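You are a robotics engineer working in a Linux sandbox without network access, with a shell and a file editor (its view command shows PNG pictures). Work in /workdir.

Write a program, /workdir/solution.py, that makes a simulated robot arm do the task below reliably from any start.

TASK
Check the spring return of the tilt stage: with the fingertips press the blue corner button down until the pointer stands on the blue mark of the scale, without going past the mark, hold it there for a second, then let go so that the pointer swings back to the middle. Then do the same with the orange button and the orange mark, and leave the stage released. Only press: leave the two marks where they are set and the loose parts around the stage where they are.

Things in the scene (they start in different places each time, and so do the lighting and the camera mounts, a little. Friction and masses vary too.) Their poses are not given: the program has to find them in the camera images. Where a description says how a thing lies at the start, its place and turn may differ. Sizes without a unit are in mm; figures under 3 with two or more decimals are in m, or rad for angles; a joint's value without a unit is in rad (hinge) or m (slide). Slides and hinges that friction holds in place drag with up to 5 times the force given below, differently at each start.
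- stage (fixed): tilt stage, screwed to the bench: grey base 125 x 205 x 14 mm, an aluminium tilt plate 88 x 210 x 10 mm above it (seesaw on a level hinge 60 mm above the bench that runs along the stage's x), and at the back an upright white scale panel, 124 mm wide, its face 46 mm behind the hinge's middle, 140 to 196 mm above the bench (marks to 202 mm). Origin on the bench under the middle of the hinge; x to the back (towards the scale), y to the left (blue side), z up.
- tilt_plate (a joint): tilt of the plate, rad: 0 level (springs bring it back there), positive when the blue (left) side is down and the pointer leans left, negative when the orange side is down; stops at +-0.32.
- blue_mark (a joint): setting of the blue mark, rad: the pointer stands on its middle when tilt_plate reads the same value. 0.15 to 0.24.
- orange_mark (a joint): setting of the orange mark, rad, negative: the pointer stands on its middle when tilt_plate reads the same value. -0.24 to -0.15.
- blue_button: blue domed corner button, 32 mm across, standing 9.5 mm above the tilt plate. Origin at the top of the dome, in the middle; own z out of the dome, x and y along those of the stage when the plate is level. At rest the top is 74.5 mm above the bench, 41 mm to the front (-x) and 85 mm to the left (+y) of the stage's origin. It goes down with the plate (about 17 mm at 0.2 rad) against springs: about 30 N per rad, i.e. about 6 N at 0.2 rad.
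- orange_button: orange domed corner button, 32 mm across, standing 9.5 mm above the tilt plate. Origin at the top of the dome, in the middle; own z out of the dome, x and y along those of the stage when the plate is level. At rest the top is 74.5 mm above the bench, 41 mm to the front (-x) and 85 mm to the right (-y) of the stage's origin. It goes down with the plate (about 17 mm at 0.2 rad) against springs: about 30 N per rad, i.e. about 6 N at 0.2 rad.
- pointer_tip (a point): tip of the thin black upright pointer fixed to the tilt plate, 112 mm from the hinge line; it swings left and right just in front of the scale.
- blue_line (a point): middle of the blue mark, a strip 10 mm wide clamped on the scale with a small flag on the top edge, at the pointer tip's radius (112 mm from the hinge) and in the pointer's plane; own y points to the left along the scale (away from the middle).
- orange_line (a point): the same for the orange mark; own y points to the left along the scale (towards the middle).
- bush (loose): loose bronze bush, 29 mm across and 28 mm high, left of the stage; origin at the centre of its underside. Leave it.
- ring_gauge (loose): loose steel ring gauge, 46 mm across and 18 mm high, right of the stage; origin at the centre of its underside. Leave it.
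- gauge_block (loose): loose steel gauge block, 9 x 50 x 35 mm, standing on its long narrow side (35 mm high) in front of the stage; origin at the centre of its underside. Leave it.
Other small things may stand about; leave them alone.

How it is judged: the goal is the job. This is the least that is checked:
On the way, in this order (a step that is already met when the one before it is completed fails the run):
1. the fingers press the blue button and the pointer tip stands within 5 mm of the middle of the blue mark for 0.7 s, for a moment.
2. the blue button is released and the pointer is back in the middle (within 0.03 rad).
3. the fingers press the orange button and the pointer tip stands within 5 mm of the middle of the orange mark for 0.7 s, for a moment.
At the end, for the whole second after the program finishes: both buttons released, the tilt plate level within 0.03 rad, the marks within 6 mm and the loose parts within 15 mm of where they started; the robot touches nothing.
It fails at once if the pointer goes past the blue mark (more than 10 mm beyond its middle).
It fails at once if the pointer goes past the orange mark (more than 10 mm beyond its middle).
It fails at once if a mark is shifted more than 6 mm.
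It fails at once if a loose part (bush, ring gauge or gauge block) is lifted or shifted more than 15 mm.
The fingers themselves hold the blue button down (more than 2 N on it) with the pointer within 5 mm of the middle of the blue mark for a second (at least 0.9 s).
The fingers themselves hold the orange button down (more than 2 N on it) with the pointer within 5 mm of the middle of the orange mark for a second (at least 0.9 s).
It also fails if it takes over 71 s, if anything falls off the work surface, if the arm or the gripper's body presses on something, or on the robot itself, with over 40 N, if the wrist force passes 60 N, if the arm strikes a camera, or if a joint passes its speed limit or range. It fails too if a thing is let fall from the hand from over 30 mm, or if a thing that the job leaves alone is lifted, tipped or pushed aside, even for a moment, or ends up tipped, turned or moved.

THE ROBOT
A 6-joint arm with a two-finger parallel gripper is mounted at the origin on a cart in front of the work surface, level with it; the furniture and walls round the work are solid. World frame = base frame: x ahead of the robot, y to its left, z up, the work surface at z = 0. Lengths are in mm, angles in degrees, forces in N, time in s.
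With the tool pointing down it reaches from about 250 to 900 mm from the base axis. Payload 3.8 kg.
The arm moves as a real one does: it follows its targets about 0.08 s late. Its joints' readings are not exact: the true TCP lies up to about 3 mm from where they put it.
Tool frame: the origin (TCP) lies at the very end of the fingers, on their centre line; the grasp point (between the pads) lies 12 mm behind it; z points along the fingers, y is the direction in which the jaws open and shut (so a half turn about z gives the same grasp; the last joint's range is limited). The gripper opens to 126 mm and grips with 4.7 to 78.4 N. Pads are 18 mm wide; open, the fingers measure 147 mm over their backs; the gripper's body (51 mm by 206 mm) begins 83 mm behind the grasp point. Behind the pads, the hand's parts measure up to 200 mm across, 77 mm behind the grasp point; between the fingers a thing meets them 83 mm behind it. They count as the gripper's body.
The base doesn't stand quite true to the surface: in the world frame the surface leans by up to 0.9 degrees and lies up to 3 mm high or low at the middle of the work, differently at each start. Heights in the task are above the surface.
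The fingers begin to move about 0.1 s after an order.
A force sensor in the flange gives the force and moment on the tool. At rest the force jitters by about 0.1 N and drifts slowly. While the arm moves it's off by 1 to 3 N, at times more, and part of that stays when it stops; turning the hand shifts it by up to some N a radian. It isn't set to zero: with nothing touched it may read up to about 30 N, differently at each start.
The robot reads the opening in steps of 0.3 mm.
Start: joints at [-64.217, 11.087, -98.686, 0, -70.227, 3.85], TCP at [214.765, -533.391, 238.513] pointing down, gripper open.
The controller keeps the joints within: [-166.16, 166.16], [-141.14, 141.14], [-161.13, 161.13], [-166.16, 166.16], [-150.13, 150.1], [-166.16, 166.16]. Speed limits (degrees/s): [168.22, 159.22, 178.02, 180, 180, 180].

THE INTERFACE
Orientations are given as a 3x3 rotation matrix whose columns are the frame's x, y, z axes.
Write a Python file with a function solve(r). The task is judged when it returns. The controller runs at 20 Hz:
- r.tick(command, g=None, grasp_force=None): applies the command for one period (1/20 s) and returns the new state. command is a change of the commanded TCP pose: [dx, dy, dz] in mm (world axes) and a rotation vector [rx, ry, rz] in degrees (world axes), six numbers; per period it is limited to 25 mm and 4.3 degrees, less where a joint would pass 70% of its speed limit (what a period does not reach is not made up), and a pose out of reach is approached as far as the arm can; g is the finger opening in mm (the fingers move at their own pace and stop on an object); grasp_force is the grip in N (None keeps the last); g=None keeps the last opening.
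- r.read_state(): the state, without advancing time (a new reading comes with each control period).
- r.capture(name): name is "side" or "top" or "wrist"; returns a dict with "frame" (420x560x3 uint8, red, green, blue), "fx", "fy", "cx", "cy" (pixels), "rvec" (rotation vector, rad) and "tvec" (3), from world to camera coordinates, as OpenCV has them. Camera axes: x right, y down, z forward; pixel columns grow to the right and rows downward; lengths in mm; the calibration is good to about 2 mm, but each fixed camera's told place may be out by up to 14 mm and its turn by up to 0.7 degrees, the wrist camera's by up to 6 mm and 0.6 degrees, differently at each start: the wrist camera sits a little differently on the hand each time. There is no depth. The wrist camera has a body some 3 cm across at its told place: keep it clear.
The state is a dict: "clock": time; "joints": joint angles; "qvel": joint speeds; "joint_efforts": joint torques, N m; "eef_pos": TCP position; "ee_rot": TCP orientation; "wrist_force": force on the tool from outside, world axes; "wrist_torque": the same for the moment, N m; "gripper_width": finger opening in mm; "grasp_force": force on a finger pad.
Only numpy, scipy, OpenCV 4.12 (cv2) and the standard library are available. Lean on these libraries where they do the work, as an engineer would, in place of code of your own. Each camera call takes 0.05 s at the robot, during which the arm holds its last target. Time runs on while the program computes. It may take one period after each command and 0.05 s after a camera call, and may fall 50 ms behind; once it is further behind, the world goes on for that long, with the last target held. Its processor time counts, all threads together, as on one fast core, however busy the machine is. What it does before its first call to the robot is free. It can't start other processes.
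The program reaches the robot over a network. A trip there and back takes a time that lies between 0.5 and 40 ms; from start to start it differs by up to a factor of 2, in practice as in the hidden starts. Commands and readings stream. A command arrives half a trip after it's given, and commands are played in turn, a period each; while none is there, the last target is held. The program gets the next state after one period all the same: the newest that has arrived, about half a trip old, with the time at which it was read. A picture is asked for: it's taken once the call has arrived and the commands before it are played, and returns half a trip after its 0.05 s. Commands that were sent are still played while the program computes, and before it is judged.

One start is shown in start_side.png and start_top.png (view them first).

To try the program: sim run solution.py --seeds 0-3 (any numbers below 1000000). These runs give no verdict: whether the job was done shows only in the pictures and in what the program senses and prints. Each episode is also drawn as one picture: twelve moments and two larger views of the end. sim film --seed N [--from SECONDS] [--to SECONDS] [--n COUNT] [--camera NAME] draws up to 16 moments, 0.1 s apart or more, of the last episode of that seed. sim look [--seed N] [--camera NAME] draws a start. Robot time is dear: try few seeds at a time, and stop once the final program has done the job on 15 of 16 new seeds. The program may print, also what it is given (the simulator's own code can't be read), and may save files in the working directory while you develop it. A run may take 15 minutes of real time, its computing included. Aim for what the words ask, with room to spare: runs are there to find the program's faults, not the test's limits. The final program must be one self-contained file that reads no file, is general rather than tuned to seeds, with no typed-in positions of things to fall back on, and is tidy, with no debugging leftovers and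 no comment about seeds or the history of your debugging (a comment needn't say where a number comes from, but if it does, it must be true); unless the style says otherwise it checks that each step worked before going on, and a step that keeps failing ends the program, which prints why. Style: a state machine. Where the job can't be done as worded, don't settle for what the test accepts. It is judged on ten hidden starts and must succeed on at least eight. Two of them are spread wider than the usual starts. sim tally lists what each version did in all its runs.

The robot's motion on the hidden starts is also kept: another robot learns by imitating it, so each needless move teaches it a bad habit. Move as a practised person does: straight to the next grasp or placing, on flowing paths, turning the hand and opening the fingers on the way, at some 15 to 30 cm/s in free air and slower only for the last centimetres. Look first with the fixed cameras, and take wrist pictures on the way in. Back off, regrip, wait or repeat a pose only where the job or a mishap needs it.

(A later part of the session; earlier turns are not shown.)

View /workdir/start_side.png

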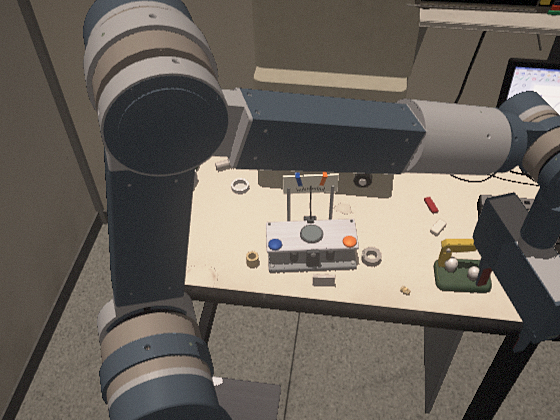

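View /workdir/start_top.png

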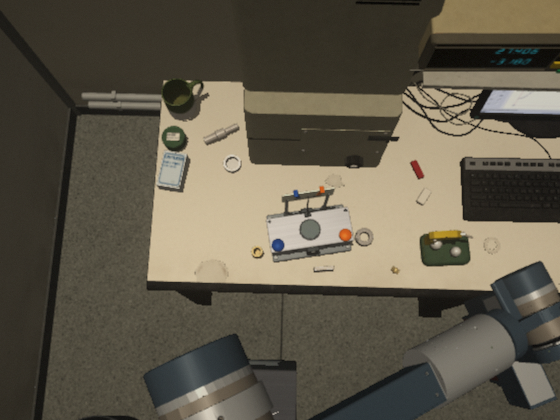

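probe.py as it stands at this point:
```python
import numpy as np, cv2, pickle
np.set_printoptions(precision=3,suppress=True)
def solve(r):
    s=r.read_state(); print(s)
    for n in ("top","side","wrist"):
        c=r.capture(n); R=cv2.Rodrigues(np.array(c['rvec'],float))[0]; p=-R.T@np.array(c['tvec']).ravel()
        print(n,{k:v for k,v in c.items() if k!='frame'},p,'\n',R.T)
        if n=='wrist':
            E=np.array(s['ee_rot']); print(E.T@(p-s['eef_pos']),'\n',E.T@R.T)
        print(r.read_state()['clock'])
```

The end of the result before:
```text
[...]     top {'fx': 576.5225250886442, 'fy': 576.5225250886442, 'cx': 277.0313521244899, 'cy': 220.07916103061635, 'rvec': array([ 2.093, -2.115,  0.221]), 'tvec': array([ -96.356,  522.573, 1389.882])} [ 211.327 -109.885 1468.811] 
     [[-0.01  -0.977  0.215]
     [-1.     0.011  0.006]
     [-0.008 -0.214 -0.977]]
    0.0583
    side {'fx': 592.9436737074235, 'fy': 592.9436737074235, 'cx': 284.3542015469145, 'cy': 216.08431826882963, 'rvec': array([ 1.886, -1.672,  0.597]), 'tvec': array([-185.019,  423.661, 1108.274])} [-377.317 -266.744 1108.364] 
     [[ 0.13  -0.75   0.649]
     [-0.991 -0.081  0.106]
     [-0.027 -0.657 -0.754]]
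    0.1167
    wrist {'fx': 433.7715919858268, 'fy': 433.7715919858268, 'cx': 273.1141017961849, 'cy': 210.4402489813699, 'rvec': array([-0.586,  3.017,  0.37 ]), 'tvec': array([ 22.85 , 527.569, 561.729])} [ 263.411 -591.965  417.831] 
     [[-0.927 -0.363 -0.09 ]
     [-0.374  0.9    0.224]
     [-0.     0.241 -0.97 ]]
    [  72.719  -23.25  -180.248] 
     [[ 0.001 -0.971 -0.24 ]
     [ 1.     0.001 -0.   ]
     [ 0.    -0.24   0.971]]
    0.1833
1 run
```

```bash
cd /workdir; cat > probe.py <<'E'
import numpy as np, cv2, pickle, time
from scipy.spatial.transform import Rotation as Rot
np.set_printoptions(precision=2,suppress=True)
def solve(r):
    L=[];P=[]
    s=r.read_state(); cp=np.array(s['eef_pos']); cR=Rot.from_matrix(s['ee_rot'])
    def cap(n,tag):
        c=r.capture(n); P.append((n,tag,c,r.read_state())); return c
    def move(p,R,T,tag,caps=(),lin=False):
        nonlocal cp,cR
        n=int(T*20); p0=cp.copy(); R0=cR; rv=(R*R0.inv()).as_rotvec()
        for i in range(1,n+1):
            u=i/n; u=u if lin else u*u*(3-2*u)
            q=p0+(p-p0)*u; Q=Rot.from_rotvec(rv*u)*R0
            s=r.tick(np.r_[q-cp,np.degrees((Q*cR.inv()).as_rotvec())],g=0); cp=q;cR=Q; L.append((tag,cp,s))
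            if i in caps: cap('wrist',tag+str(i))
    c=cap('top','start'); cap('side','start'); cap('wrist','start')
    hsv=cv2.cvtColor(c['frame'],cv2.COLOR_RGB2HSV); R=cv2.Rodrigues(c['rvec'])[0]; o=-R.T@c['tvec']
    B=[]
    for lo,hi in (((100,150,60),(125,255,255)),((4,160,150),(18,255,255))):
        n,l,st,ce=cv2.connectedComponentsWithStats(cv2.inRange(hsv,lo,hi)); k=1+np.argmax(st[1:,4])
        d=R.T@[(ce[k,0]-c['cx'])/c['fx'],(ce[k,1]-c['cy'])/c['fy'],1]; B.append(o+d*(70-o[2])/d[2])
    y=B[0]-B[1]; print(B,np.linalg.norm(y)); y/=np.linalg.norm(y); x=np.cross(y,[0,0,1]); S=np.c_[x,y,[0,0,1]]
    O=(B[0]+B[1])/2+41*x; O[2]=0
    W=lambda *p:O+S@np.array(p,float)
    T=lambda t:Rot.from_matrix(S)*Rot.from_euler('y',-t,degrees=True)*Rot.from_euler('x',180,degrees=True)
    move(W(-100,0,210),T(28),3,'in',(45,52))
    move(cp,cR,.3,'w'); cap('wrist','view'); cap('side','view'); cap('top','view')
    move(W(-41,85,100),T(0),1.2,'dn',(8,16))
    for side,nm in ((1,'b'),(-1,'o')):
        if side<0: move(W(-41,-85,100),T(0),1.2,'x',(12,))
        move(cp,cR,.3,'w')
        for n in ('wrist','side','top'): cap(n,nm+'hov')
        move(W(-41,85*side,59),T(0),2,nm+'press',lin=True)
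        move(cp,cR,.6,nm+'hold')
        for n in ('wrist','side','top'): cap(n,nm+'down')
        move(W(-41,85*side,100),T(0),.8,nm+'up')
    pickle.dump((L,P,O,S),open('d/p_%d_%d.pkl'%(O[0],O[1]),'wb'))
E
sim run probe.py --seeds 0; ls d
```

```text
seed 0: ran (15.87 s)
  peaks (forces smoothed over 0.04 s; joint_speed as a share of its limit): {'wrist_N': 7.25, 'joint_speed': 0.28}
  printed:
    [array([570.5 , -61.34,  70.  ]), array([ 511.73, -220.95,   70.  ])] 170.09007560848514
seed 0 drawn, picture: /workdir/pics/film_2_0.png
1 run
p_579_-155.pkl
```

```bash
cd /workdir; cat > v.py <<'E'
import pickle,cv2,numpy as np,sys
np.set_printoptions(precision=2,suppress=True,linewidth=150)
L,P,O,S=pickle.load(open(sys.argv[1],'rb'))
def sheet(ims,f,k=3):
    while len(ims)%k: ims.append(ims[0]*0)
    cv2.imwrite(f,np.vstack([np.hstack(ims[i:i+k]) for i in range(0,len(ims),k)]))
lab=lambda c,t:cv2.putText(c['frame'][...,::-1].copy(),t,(5,410),0,.6,(0,255,0),1)
sheet([lab(c,t) for n,t,c,s in P if n=='wrist'],'a.png')
sheet([lab(c,t) for n,t,c,s in P if n!='wrist' and t!='start'],'b.png',4)
for t,cp,s in L:
    if t[1:] in('press','hold','up'): print(t,round(s['clock'],2),S.T@(cp-O),S.T@(s['eef_pos']-O),s['wrist_force'],s['gripper_width'])
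E
python3 v.py d/p_579_-155.pkl
```

View /workdir/a.png

View /workdir/b.png

```text
bpress 5.68 [-41.    85.    98.97] [-41.62  84.16  99.34] [-2.31  2.81 -7.26] 0.34900000000000003
bpress 5.73 [-41.    85.    97.95] [-41.54  84.22  99.57] [-1.92  2.61 -6.89] 0.34900000000000003
bpress 5.78 [-41.    85.    96.92] [-41.57  84.25  99.55] [-2.26  2.72 -7.67] 0.34900000000000003
bpress 5.83 [-41.   85.   95.9] [-41.58  84.27  99.54] [-2.33  3.05 -7.98] 0.34900000000000003
bpress 5.88 [-41.    85.    94.88] [-41.58  84.29  99.54] [-2.11  2.94 -7.53] 0.34900000000000003
bpress 5.93 [-41.    85.    93.85] [-41.2   84.43  99.53] [-2.1   3.46 -7.66] 0.34900000000000003
bpress 5.98 [-41.    85.    92.83] [-39.99  84.83  99.54] [-2.53  3.74 -6.99] 0.34900000000000003
bpress 6.03 [-41.   85.   91.8] [-39.05  85.12  99.28] [-2.42  3.73 -7.21] 0.34900000000000003
bpress 6.08 [-41.    85.    90.78] [-38.47  85.32  98.39] [-2.63  4.24 -7.94] 0.34900000000000003
bpress 6.13 [-41.    85.    89.75] [-38.11  85.43  97.04] [-3.14  3.03 -7.56] 0.34900000000000003
bpress 6.18 [-41.    85.    88.72] [-37.85  85.51  95.5 ] [-2.28  3.24 -6.62] 0.34900000000000003
bpress 6.23 [-41.   85.   87.7] [-38.05  85.45  93.68] [-2.84  2.63 -7.17] 0.34900000000000003
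bpress 6.28 [-41.    85.    86.67] [-38.65  85.26  91.74] [-3.2   3.47 -7.38] 0.34900000000000003
bpress 6.33 [-41.    85.    85.65] [-39.34  85.03  89.89] [-2.51  3.28 -6.86] 0.34900000000000003
bpress 6.38 [-41.    85.    84.62] [-39.89  84.86  88.24] [-2.3   3.11 -6.93] 0.34900000000000003
bpress 6.43 [-41.   85.   83.6] [-40.23  84.75  86.83] [-2.79  3.22 -7.1 ] 0.34900000000000003
bpress 6.48 [-41.    85.    82.58] [-40.39  84.7   85.6 ] [-2.85  3.3  -6.84] 0.34900000000000003
bpress 6.53 [-41.    85.    81.55] [-40.43  84.69  84.5 ] [-2.79  2.71 -6.97] 0.34900000000000003
bpress 6.58 [-41.    85.    80.53] [-40.44  84.68  83.42] [-2.66  3.51 -6.92] 0.34900000000000003
bpress 6.63 [-41.   85.   79.5] [-40.45  84.67  82.37] [-2.71  3.67 -6.88] 0.34900000000000003
bpress 6.68 [-41.    85.    78.47] [-40.48  84.67  81.31] [-1.88  3.67 -6.99] 0.34900000000000003
bpress 6.73 [-41.    85.    77.45] [-40.52  84.66  80.23] [-2.26  3.28 -7.05] 0.34900000000000003
bpress 6.78 [-41.    85.    76.42] [-40.55  84.65  79.18] [-3.25  3.27 -7.08] 0.34900000000000003
bpress 6.83 [-41.   85.   75.4] [-40.58  84.64  78.11] [-2.79  3.41 -7.27] 0.34900000000000003
bpress 6.88 [-41.    85.    74.38] [-40.61  84.63  77.06] [-2.27  3.86 -6.72] 0.34900000000000003
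bpress 6.93 [-41.    85.    73.35] [-40.62  84.62  76.02] [-2.45  3.68 -6.42] 0.34900000000000003
bpress 6.98 [-41.    85.    72.33] [-40.59  84.64  75.01] [-2.84  4.05 -6.25] 0.34900000000000003
bpress 7.03 [-41.   85.   71.3] [-40.56  84.65  74.02] [-2.13  3.39 -6.41] 0.34900000000000003
bpress 7.08 [-41.    85.    70.28] [-40.53  84.67  73.03] [-2.3   4.73 -5.68] 0.34900000000000003
bpress 7.13 [-41.    85.    69.25] [-40.49  84.69  72.04] [-2.93  5.41 -4.67] 0.34900000000000003
bpress 7.18 [-41.    85.    68.22] [-40.46  84.7   71.05] [-2.54  5.85 -4.46] 0.34900000000000003
bpress 7.23 [-41.   85.   67.2] [-40.44  84.71  70.03] [-1.9   6.36 -4.84] 0.34900000000000003
bpress 7.28 [-41.    85.    66.18] [-40.43  84.72  69.03] [-1.65  5.94 -4.27] 0.34900000000000003
bpress 7.33 [-41.    85.    65.15] [-40.41  84.73  68.  ] [-2.24  5.56 -4.19] 0.34900000000000003
bpress 7.38 [-41.    85.    64.12] [-40.38  84.74  66.99] [-1.81  5.72 -3.28] 0.34900000000000003
bpress 7.43 [-41.   85.   63.1] [-40.43  84.89  65.95] [-1.79  4.34 -3.34] 0.34900000000000003
bpress 7.48 [-41.    85.    62.07] [-40.42  84.93  64.92] [-1.37  4.98 -2.99] 0.34900000000000003
bpress 7.53 [-41.    85.    61.05] [-40.43  84.94  63.89] [-1.25  6.28 -2.33] 0.34900000000000003
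bpress 7.58 [-41.    85.    60.02] [-40.42  84.95  62.88] [-1.    6.66 -2.33] 0.34900000000000003
bpress 7.63 [-41.  85.  59.] [-40.43  84.95  61.85] [-1.67  7.14 -1.89] 0.34900000000000003
bhold 7.68 [-41.  85.  59.] [-40.44  84.95  60.83] [-2.01  7.23 -1.32] 0.34900000000000003
bhold 7.73 [-41.  85.  59.] [-40.47  84.94  60.01] [-0.94  7.7  -1.74] 0.34900000000000003
bhold 7.78 [-41.  85.  59.] [-40.48  84.93  59.66] [-0.53  7.53 -2.2 ] 0.34900000000000003
bhold 7.83 [-41.  85.  59.] [-40.47  84.94  59.64] [-1.    7.35 -1.28] 0.34900000000000003
bhold 7.88 [-41.  85.  59.] [-40.47  84.94  59.63] [-0.83  6.95 -1.41] 0.34900000000000003
bhold 7.93 [-41.  85.  59.] [-40.48  84.94  59.63] [-0.48  7.42 -1.69] 0.34900000000000003
bhold 7.98 [-41.  85.  59.] [-40.47  84.94  59.64] [-0.61  7.28 -1.8 ] 0.34900000000000003
bhold 8.03 [-41.  85.  59.] [-40.47  84.94  59.64] [-0.95  7.13 -1.57] 0.34900000000000003
bhold 8.08 [-41.  85.  59.] [-40.47  84.94  59.64] [-0.52  7.35 -1.6 ] 0.34900000000000003
bhold 8.13 [-41.  85.  59.] [-40.47  84.94  59.64] [-0.5  7.3 -1.9] 0.34900000000000003
bhold 8.18 [-41.  85.  59.] [-40.48  84.94  59.64] [-0.65  7.2  -1.48] 0.34900000000000003
bhold 8.23 [-41.  85.  59.] [-40.47  84.94  59.64] [-0.53  7.43 -1.37] 0.34900000000000003
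bup 8.47 [-41.    85.    59.46] [-40.48  84.94  59.63] [-0.9   7.37 -1.34] 0.34900000000000003
bup 8.52 [-41.    85.    60.76] [-40.48  84.94  59.64] [-0.89  7.29 -1.71] 0.34900000000000003
bup 8.57 [-41.    85.    62.78] [-40.48  84.94  59.64] [-0.67  7.49 -1.41] 0.34900000000000003
bup 8.62 [-41.    85.    65.41] [-40.48  84.94  59.63] [-0.97  7.06 -1.36] 0.34900000000000003
bup 8.67 [-41.    85.    68.51] [-40.5   84.93  59.66] [ 0.    7.02 -2.46] 0.34900000000000003
bup 8.72 [-41.    85.    71.97] [-40.9   84.76  60.47] [ 3.28  3.95 -2.11] 0.34900000000000003
bup 8.77 [-41.    85.    75.68] [-42.62  84.2   62.34] [ 1.78  2.88 -4.77] 0.34900000000000003
bup 8.82 [-41.   85.   79.5] [-44.63  83.55  65.46] [-1.55  3.7  -6.95] 0.34900000000000003
bup 8.87 [-41.    85.    83.32] [-45.52  83.26  69.76] [-3.01  3.01 -8.54] 0.34900000000000003
bup 8.92 [-41.    85.    87.03] [-45.28  83.34  74.87] [-3.35  3.11 -7.18] 0.34900000000000003
bup 8.97 [-41.    85.    90.49] [-44.18  83.7   80.32] [-3.15  2.   -6.96] 0.34900000000000003
bup 9.02 [-41.    85.    93.59] [-42.9   84.12  85.6 ] [-3.16  3.16 -7.6 ] 0.34900000000000003
bup 9.07 [-41.    85.    96.22] [-41.81  84.47  90.34] [-3.08  2.29 -7.02] 0.34900000000000003
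bup 9.12 [-41.    85.    98.24] [-41.09  84.7   94.27] [-2.84  2.76 -7.  ] 0.34900000000000003
bup 9.17 [-41.    85.    99.54] [-40.71  84.83  97.31] [-2.15  3.34 -7.48] 0.34900000000000003
bup 9.22 [-41.  85. 100.] [-40.55  84.87  99.45] [-2.96  2.61 -7.64] 0.34900000000000003
opress 11.02 [-41.   -85.    98.97] [-41.21 -86.23 101.3 ] [-2.25  3.7  -7.21] 0.34900000000000003
opress 11.07 [-41.   -85.    97.95] [-40.94 -86.23 101.3 ] [-2.46  3.9  -7.42] 0.34900000000000003
opress 11.12 [-41.   -85.    96.92] [-40.32 -86.22 101.29] [-3.39  3.04 -7.71] 0.34900000000000003
opress 11.17 [-41.  -85.   95.9] [-39.76 -86.21 100.91] [-3.5   3.62 -7.74] 0.34900000000000003
opress 11.22 [-41.   -85.    94.88] [-39.4  -86.21 100.04] [-3.46  3.89 -8.46] 0.34900000000000003
opress 11.27 [-41.   -85.    93.85] [-39.15 -86.2   98.86] [-3.39  3.48 -7.09] 0.34900000000000003
opress 11.32 [-41.   -85.    92.83] [-38.95 -86.2   97.58] [-3.03  2.91 -7.56] 0.34900000000000003
opress 11.37 [-41.  -85.   91.8] [-38.72 -86.2   96.35] [-3.29  3.22 -7.08] 0.34900000000000003
opress 11.42 [-41.   -85.    90.78] [-38.47 -86.2   95.22] [-2.38  2.65 -7.54] 0.34900000000000003
opress 11.47 [-41.   -85.    89.75] [-38.6  -86.2   93.93] [-2.76  3.2  -8.05] 0.34900000000000003
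opress 11.52 [-41.   -85.    88.72] [-39.06 -86.21  92.52] [-2.44  3.3  -7.37] 0.34900000000000003
opress 11.57 [-41.  -85.   87.7] [-39.61 -86.21  91.1 ] [-2.45  3.73 -7.42] 0.34900000000000003
opress 11.62 [-41.   -85.    86.67] [-40.04 -86.22  89.78] [-2.93  3.26 -6.88] 0.34900000000000003
opress 11.67 [-41.   -85.    85.65] [-40.3  -86.12  88.57] [-2.59  2.82 -6.92] 0.34900000000000003
opress 11.72 [-41.   -85.    84.62] [-40.4  -85.84  87.45] [-1.95  2.98 -7.  ] 0.34900000000000003
opress 11.77 [-41.  -85.   83.6] [-40.44 -85.59  86.39] [-2.51  2.84 -7.12] 0.34900000000000003
opress 11.82 [-41.   -85.    82.58] [-40.45 -85.41  85.35] [-2.29  3.11 -7.39] 0.34900000000000003
opress 11.87 [-41.   -85.    81.55] [-40.47 -85.3   84.31] [-2.99  3.11 -7.46] 0.34900000000000003
opress 11.92 [-41.   -85.    80.53] [-40.49 -85.25  83.26] [-1.3   3.35 -6.84] 0.34900000000000003
opress 11.97 [-41.  -85.   79.5] [-40.53 -85.23  82.21] [-2.11  3.43 -7.54] 0.34900000000000003
opress 12.02 [-41.   -85.    78.47] [-40.56 -85.24  81.17] [-2.47  2.43 -7.79] 0.34900000000000003
opress 12.07 [-41.   -85.    77.45] [-40.6  -85.24  80.11] [-1.93  2.91 -7.41] 0.34900000000000003
opress 12.12 [-41.   -85.    76.42] [-40.61 -85.24  79.08] [-1.96  3.38 -6.87] 0.34900000000000003
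opress 12.17 [-41.  -85.   75.4] [-40.63 -85.24  78.04] [-2.59  3.21 -7.71] 0.34900000000000003
opress 12.22 [-41.   -85.    74.38] [-40.64 -85.24  77.  ] [-2.78  3.46 -7.01] 0.34900000000000003
opress 12.27 [-41.   -85.    73.35] [-40.64 -85.24  75.98] [-3.42  3.6  -7.3 ] 0.34900000000000003
opress 12.32 [-41.   -85.    72.33] [-40.64 -85.24  74.96] [-2.45  4.   -7.16] 0.34900000000000003
opress 12.37 [-41.  -85.   71.3] [-40.63 -85.25  73.94] [-2.77  3.35 -6.08] 0.34900000000000003
opress 12.42 [-41.   -85.    70.28] [-40.62 -85.25  72.95] [-3.87  2.86 -6.52] 0.34900000000000003
opress 12.47 [-41.   -85.    69.25] [-40.6  -85.26  71.96] [-3.12  2.87 -5.58] 0.34900000000000003
opress 12.52 [-41.   -85.    68.22] [-40.58 -85.26  70.96] [-2.71  2.38 -5.78] 0.34900000000000003
opress 12.57 [-41.  -85.   67.2] [-40.57 -85.27  69.95] [-3.28  2.34 -5.06] 0.34900000000000003
opress 12.62 [-41.   -85.    66.18] [-40.57 -85.27  68.94] [-3.69  1.25 -4.27] 0.34900000000000003
opress 12.67 [-41.   -85.    65.15] [-40.56 -85.28  67.92] [-4.28  0.41 -4.66] 0.34900000000000003
opress 12.72 [-41.   -85.    64.12] [-40.55 -85.28  66.91] [-4.15  0.53 -4.34] 0.34900000000000003
opress 12.77 [-41.  -85.   63.1] [-40.54 -85.29  65.89] [-3.96  0.75 -3.43] 0.34900000000000003
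opress 12.82 [-41.   -85.    62.07] [-40.54 -85.29  64.87] [-4.14  0.07 -3.37] 0.34900000000000003
opress 12.87 [-41.   -85.    61.05] [-40.54 -85.29  63.85] [-4.58 -0.58 -2.49] 0.34900000000000003
opress 12.92 [-41.   -85.    60.02] [-40.54 -85.3   62.83] [-4.86 -1.12 -2.42] 0.34900000000000003
opress 12.97 [-41. -85.  59.] [-40.54 -85.3   61.8 ] [-4.48 -1.33 -1.14] 0.34900000000000003
ohold 13.02 [-41. -85.  59.] [-40.56 -85.3   60.78] [-4.05 -1.46 -1.72] 0.34900000000000003
ohold 13.07 [-41. -85.  59.] [-40.58 -85.3   59.96] [-3.42 -0.72 -1.32] 0.34900000000000003
ohold 13.12 [-41. -85.  59.] [-40.58 -85.3   59.62] [-3.93 -0.75 -1.39] 0.34900000000000003
ohold 13.17 [-41. -85.  59.] [-40.58 -85.3   59.59] [-4.25 -0.56 -0.93] 0.34900000000000003
ohold 13.22 [-41. -85.  59.] [-40.57 -85.3   59.59] [-4.2  -0.89 -1.17] 0.34900000000000003
ohold 13.27 [-41. -85.  59.] [-40.58 -85.3   59.58] [-4.18 -0.84 -1.24] 0.34900000000000003
ohold 13.32 [-41. -85.  59.] [-40.58 -85.3   59.59] [-3.96 -1.19 -1.24] 0.34900000000000003
ohold 13.37 [-41. -85.  59.] [-40.58 -85.3   59.59] [-4.35 -0.81 -1.08] 0.34900000000000003
ohold 13.42 [-41. -85.  59.] [-40.57 -85.3   59.59] [-4.35 -0.9  -1.2 ] 0.34900000000000003
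ohold 13.47 [-41. -85.  59.] [-40.58 -85.3   59.58] [-4.2  -0.69 -1.44] 0.34900000000000003
ohold 13.52 [-41. -85.  59.] [-40.58 -85.3   59.59] [-4.19 -0.73 -0.91] 0.34900000000000003
ohold 13.57 [-41. -85.  59.] [-40.57 -85.3   59.59] [-4.58 -0.88 -1.2 ] 0.34900000000000003
oup 13.81 [-41.   -85.    59.46] [-40.58 -85.3   59.59] [-4.59 -0.86 -1.2 ] 0.34900000000000003
oup 13.86 [-41.   -85.    60.76] [-40.58 -85.3   59.59] [-4.49 -1.16 -1.37] 0.34900000000000003
oup 13.91 [-41.   -85.    62.78] [-40.58 -85.31  59.59] [-4.27 -0.91 -0.9 ] 0.34900000000000003
oup 13.96 [-41.   -85.    65.41] [-40.57 -85.3   59.59] [-4.58 -0.89 -0.78] 0.34900000000000003
oup 14.01 [-41.   -85.    68.51] [-40.59 -85.3   59.63] [-3.41 -1.22 -1.99] 0.34900000000000003
oup 14.06 [-41.   -85.    71.97] [-41.02 -85.26  60.53] [ 1.5   2.17 -2.79] 0.34900000000000003
oup 14.11 [-41.   -85.    75.68] [-42.89 -85.28  62.57] [ 0.26  2.86 -4.11] 0.34900000000000003
oup 14.16 [-41.  -85.   79.5] [-44.81 -85.3   65.87] [-1.42  3.6  -6.5 ] 0.34900000000000003
oup 14.21 [-41.   -85.    83.32] [-45.53 -85.31  70.33] [-2.43  3.8  -8.07] 0.34900000000000003
oup 14.26 [-41.   -85.    87.03] [-45.04 -85.3   75.51] [-2.93  3.24 -8.63] 0.34900000000000003
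oup 14.31 [-41.   -85.    90.49] [-43.81 -85.29  80.93] [-2.79  4.05 -7.31] 0.34900000000000003
oup 14.36 [-41.   -85.    93.59] [-42.52 -85.27  86.12] [-2.56  3.17 -7.58] 0.34900000000000003
oup 14.41 [-41.   -85.    96.22] [-41.49 -85.25  90.72] [-1.54  2.92 -7.5 ] 0.34900000000000003
oup 14.46 [-41.   -85.    98.24] [-40.84 -85.24  94.52] [-2.45  2.9  -7.88] 0.34900000000000003
oup 14.51 [-41.   -85.    99.54] [-40.53 -85.23  97.45] [-2.53  3.5  -6.51] 0.34900000000000003
oup 14.56 [-41. -85. 100.] [-40.4  -85.24  99.54] [-2.8   2.89 -7.82] 0.34900000000000003
```

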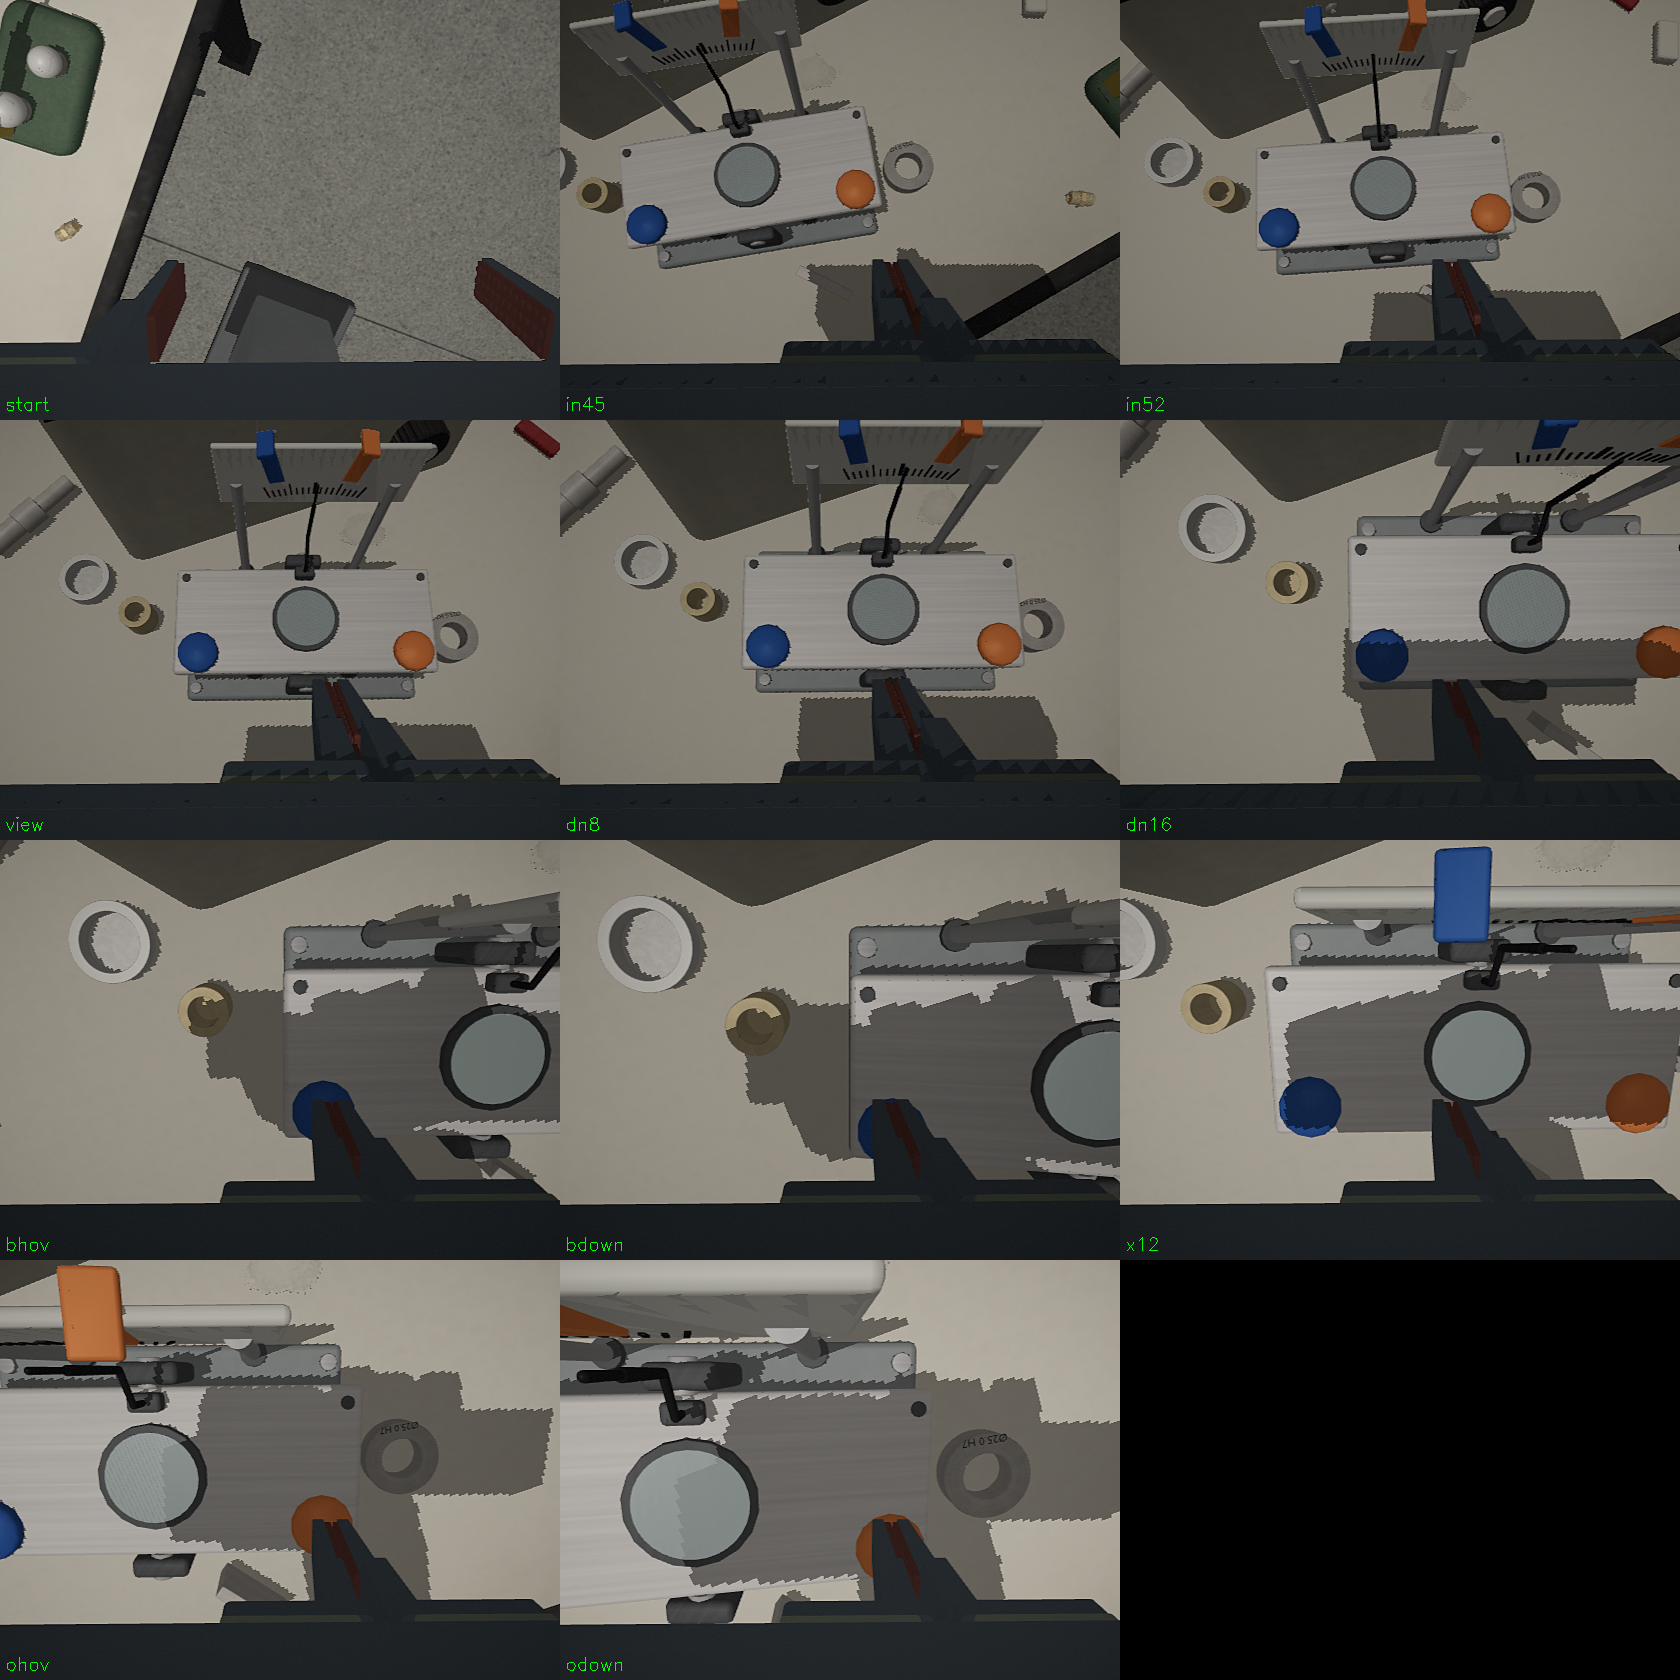

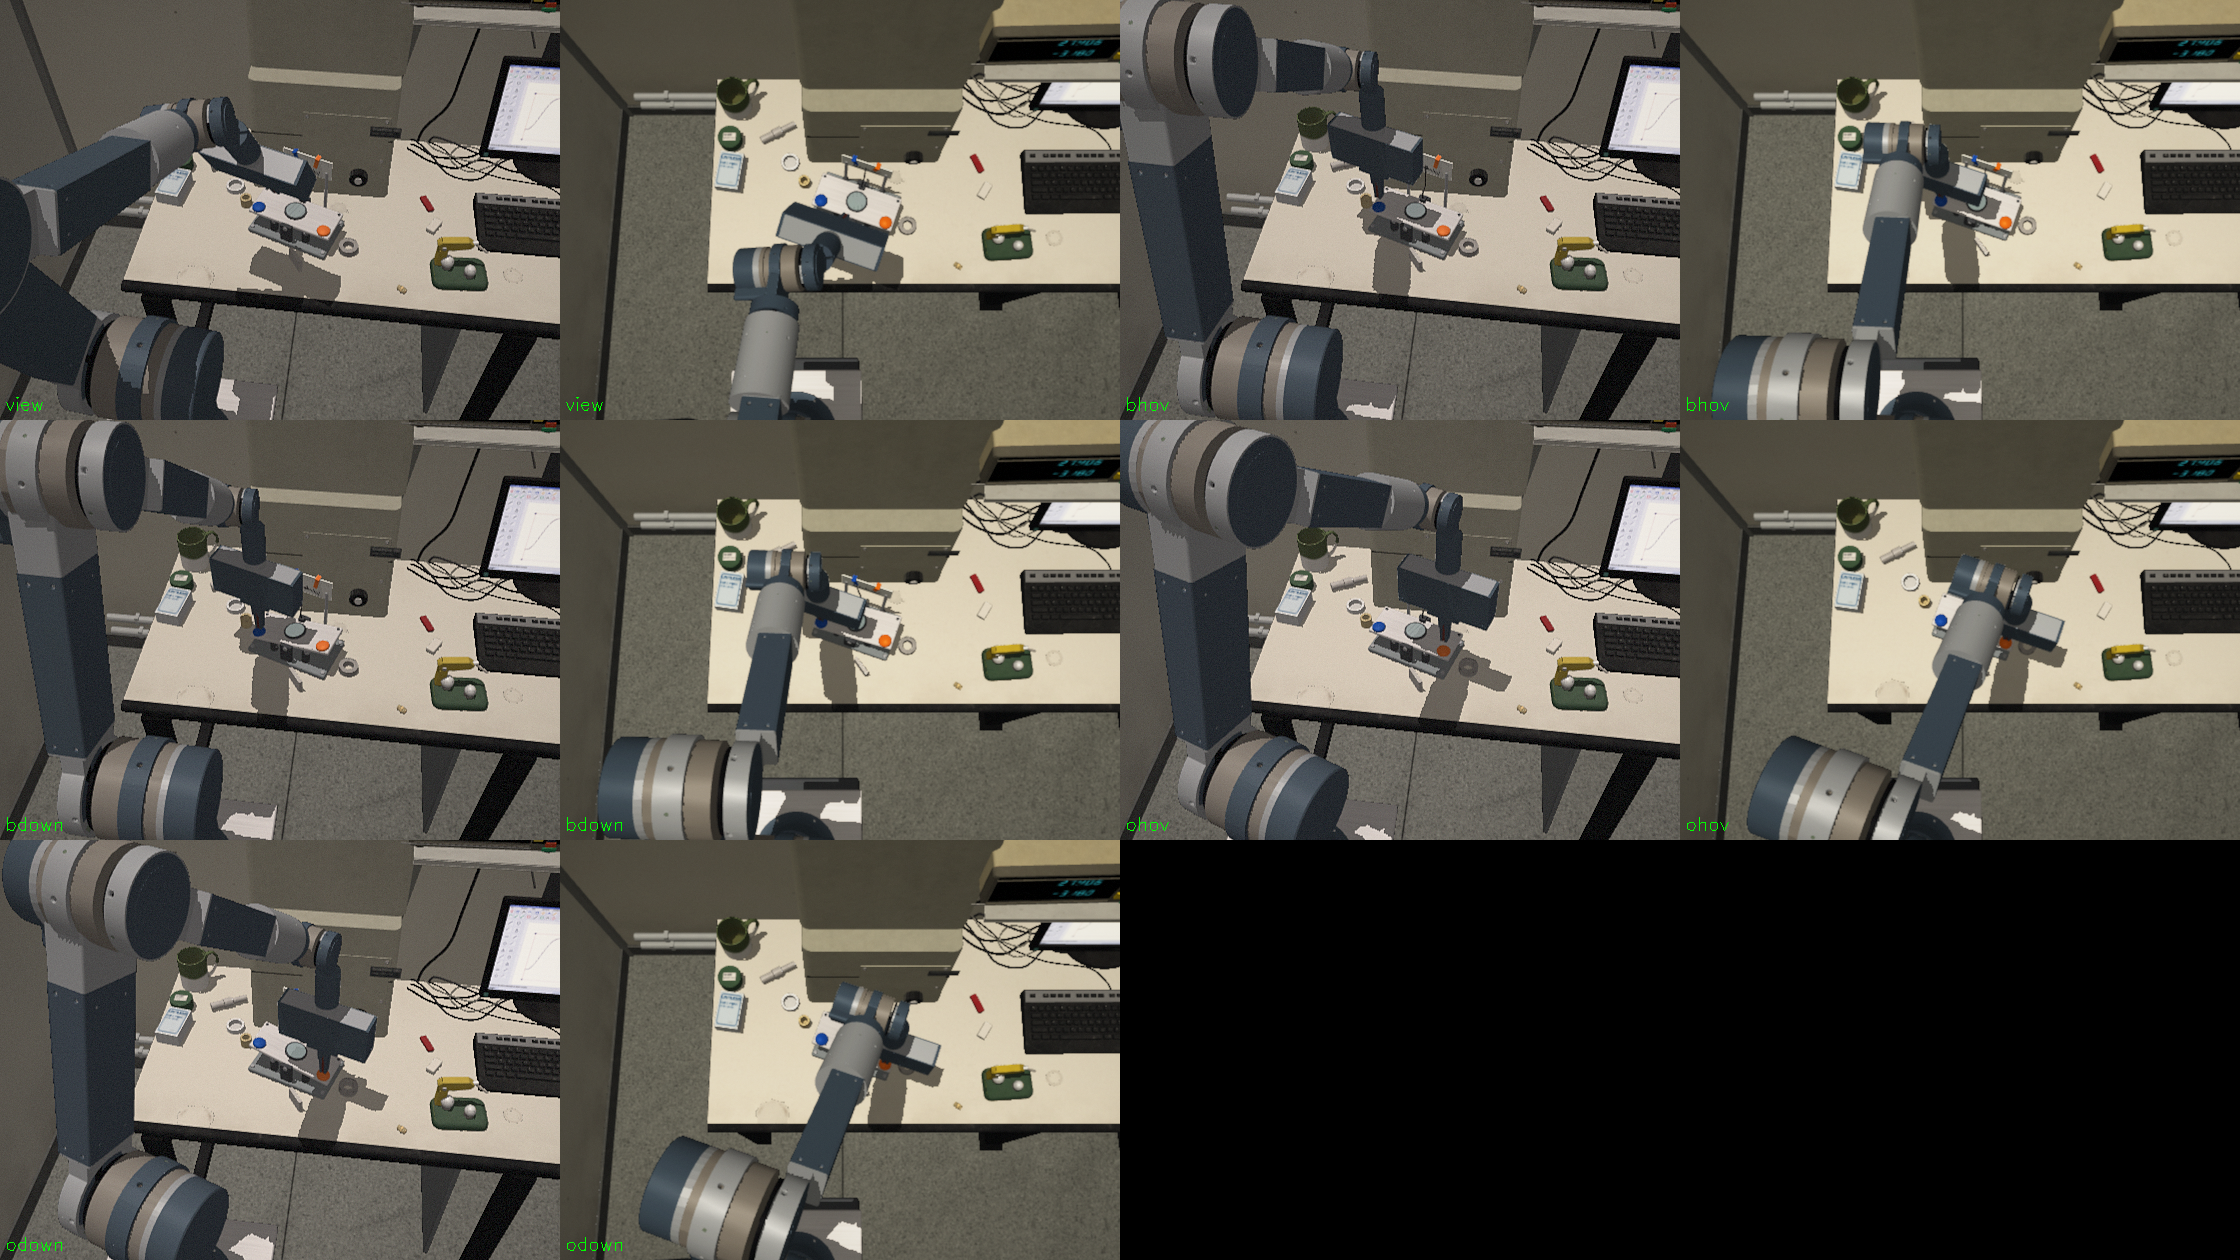

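```bash
cd /workdir; cat > z.py <<'E'
import pickle,cv2,numpy as np,sys
L,P,O,S=pickle.load(open('d/p_579_-155.pkl','rb'))
D={(n,t):c for n,t,c,s in P}
up=lambda c,x,y,w,h,k:cv2.resize(c['frame'][y:y+h,x:x+w,::-1],None,fx=k,fy=k,interpolation=cv2.INTER_NEAREST)
a=up(D['wrist','view'],160,0,300,300,4)
cv2.imwrite('a.png',a)
cv2.imwrite('b.png',np.vstack([np.hstack([up(D['side',t],235,170,120,80,7) for t in r]) for r in (('bhov','bdown'),('ohov','odown'))]))
E
python3 z.py
```

View /workdir/a.png

View /workdir/b.png

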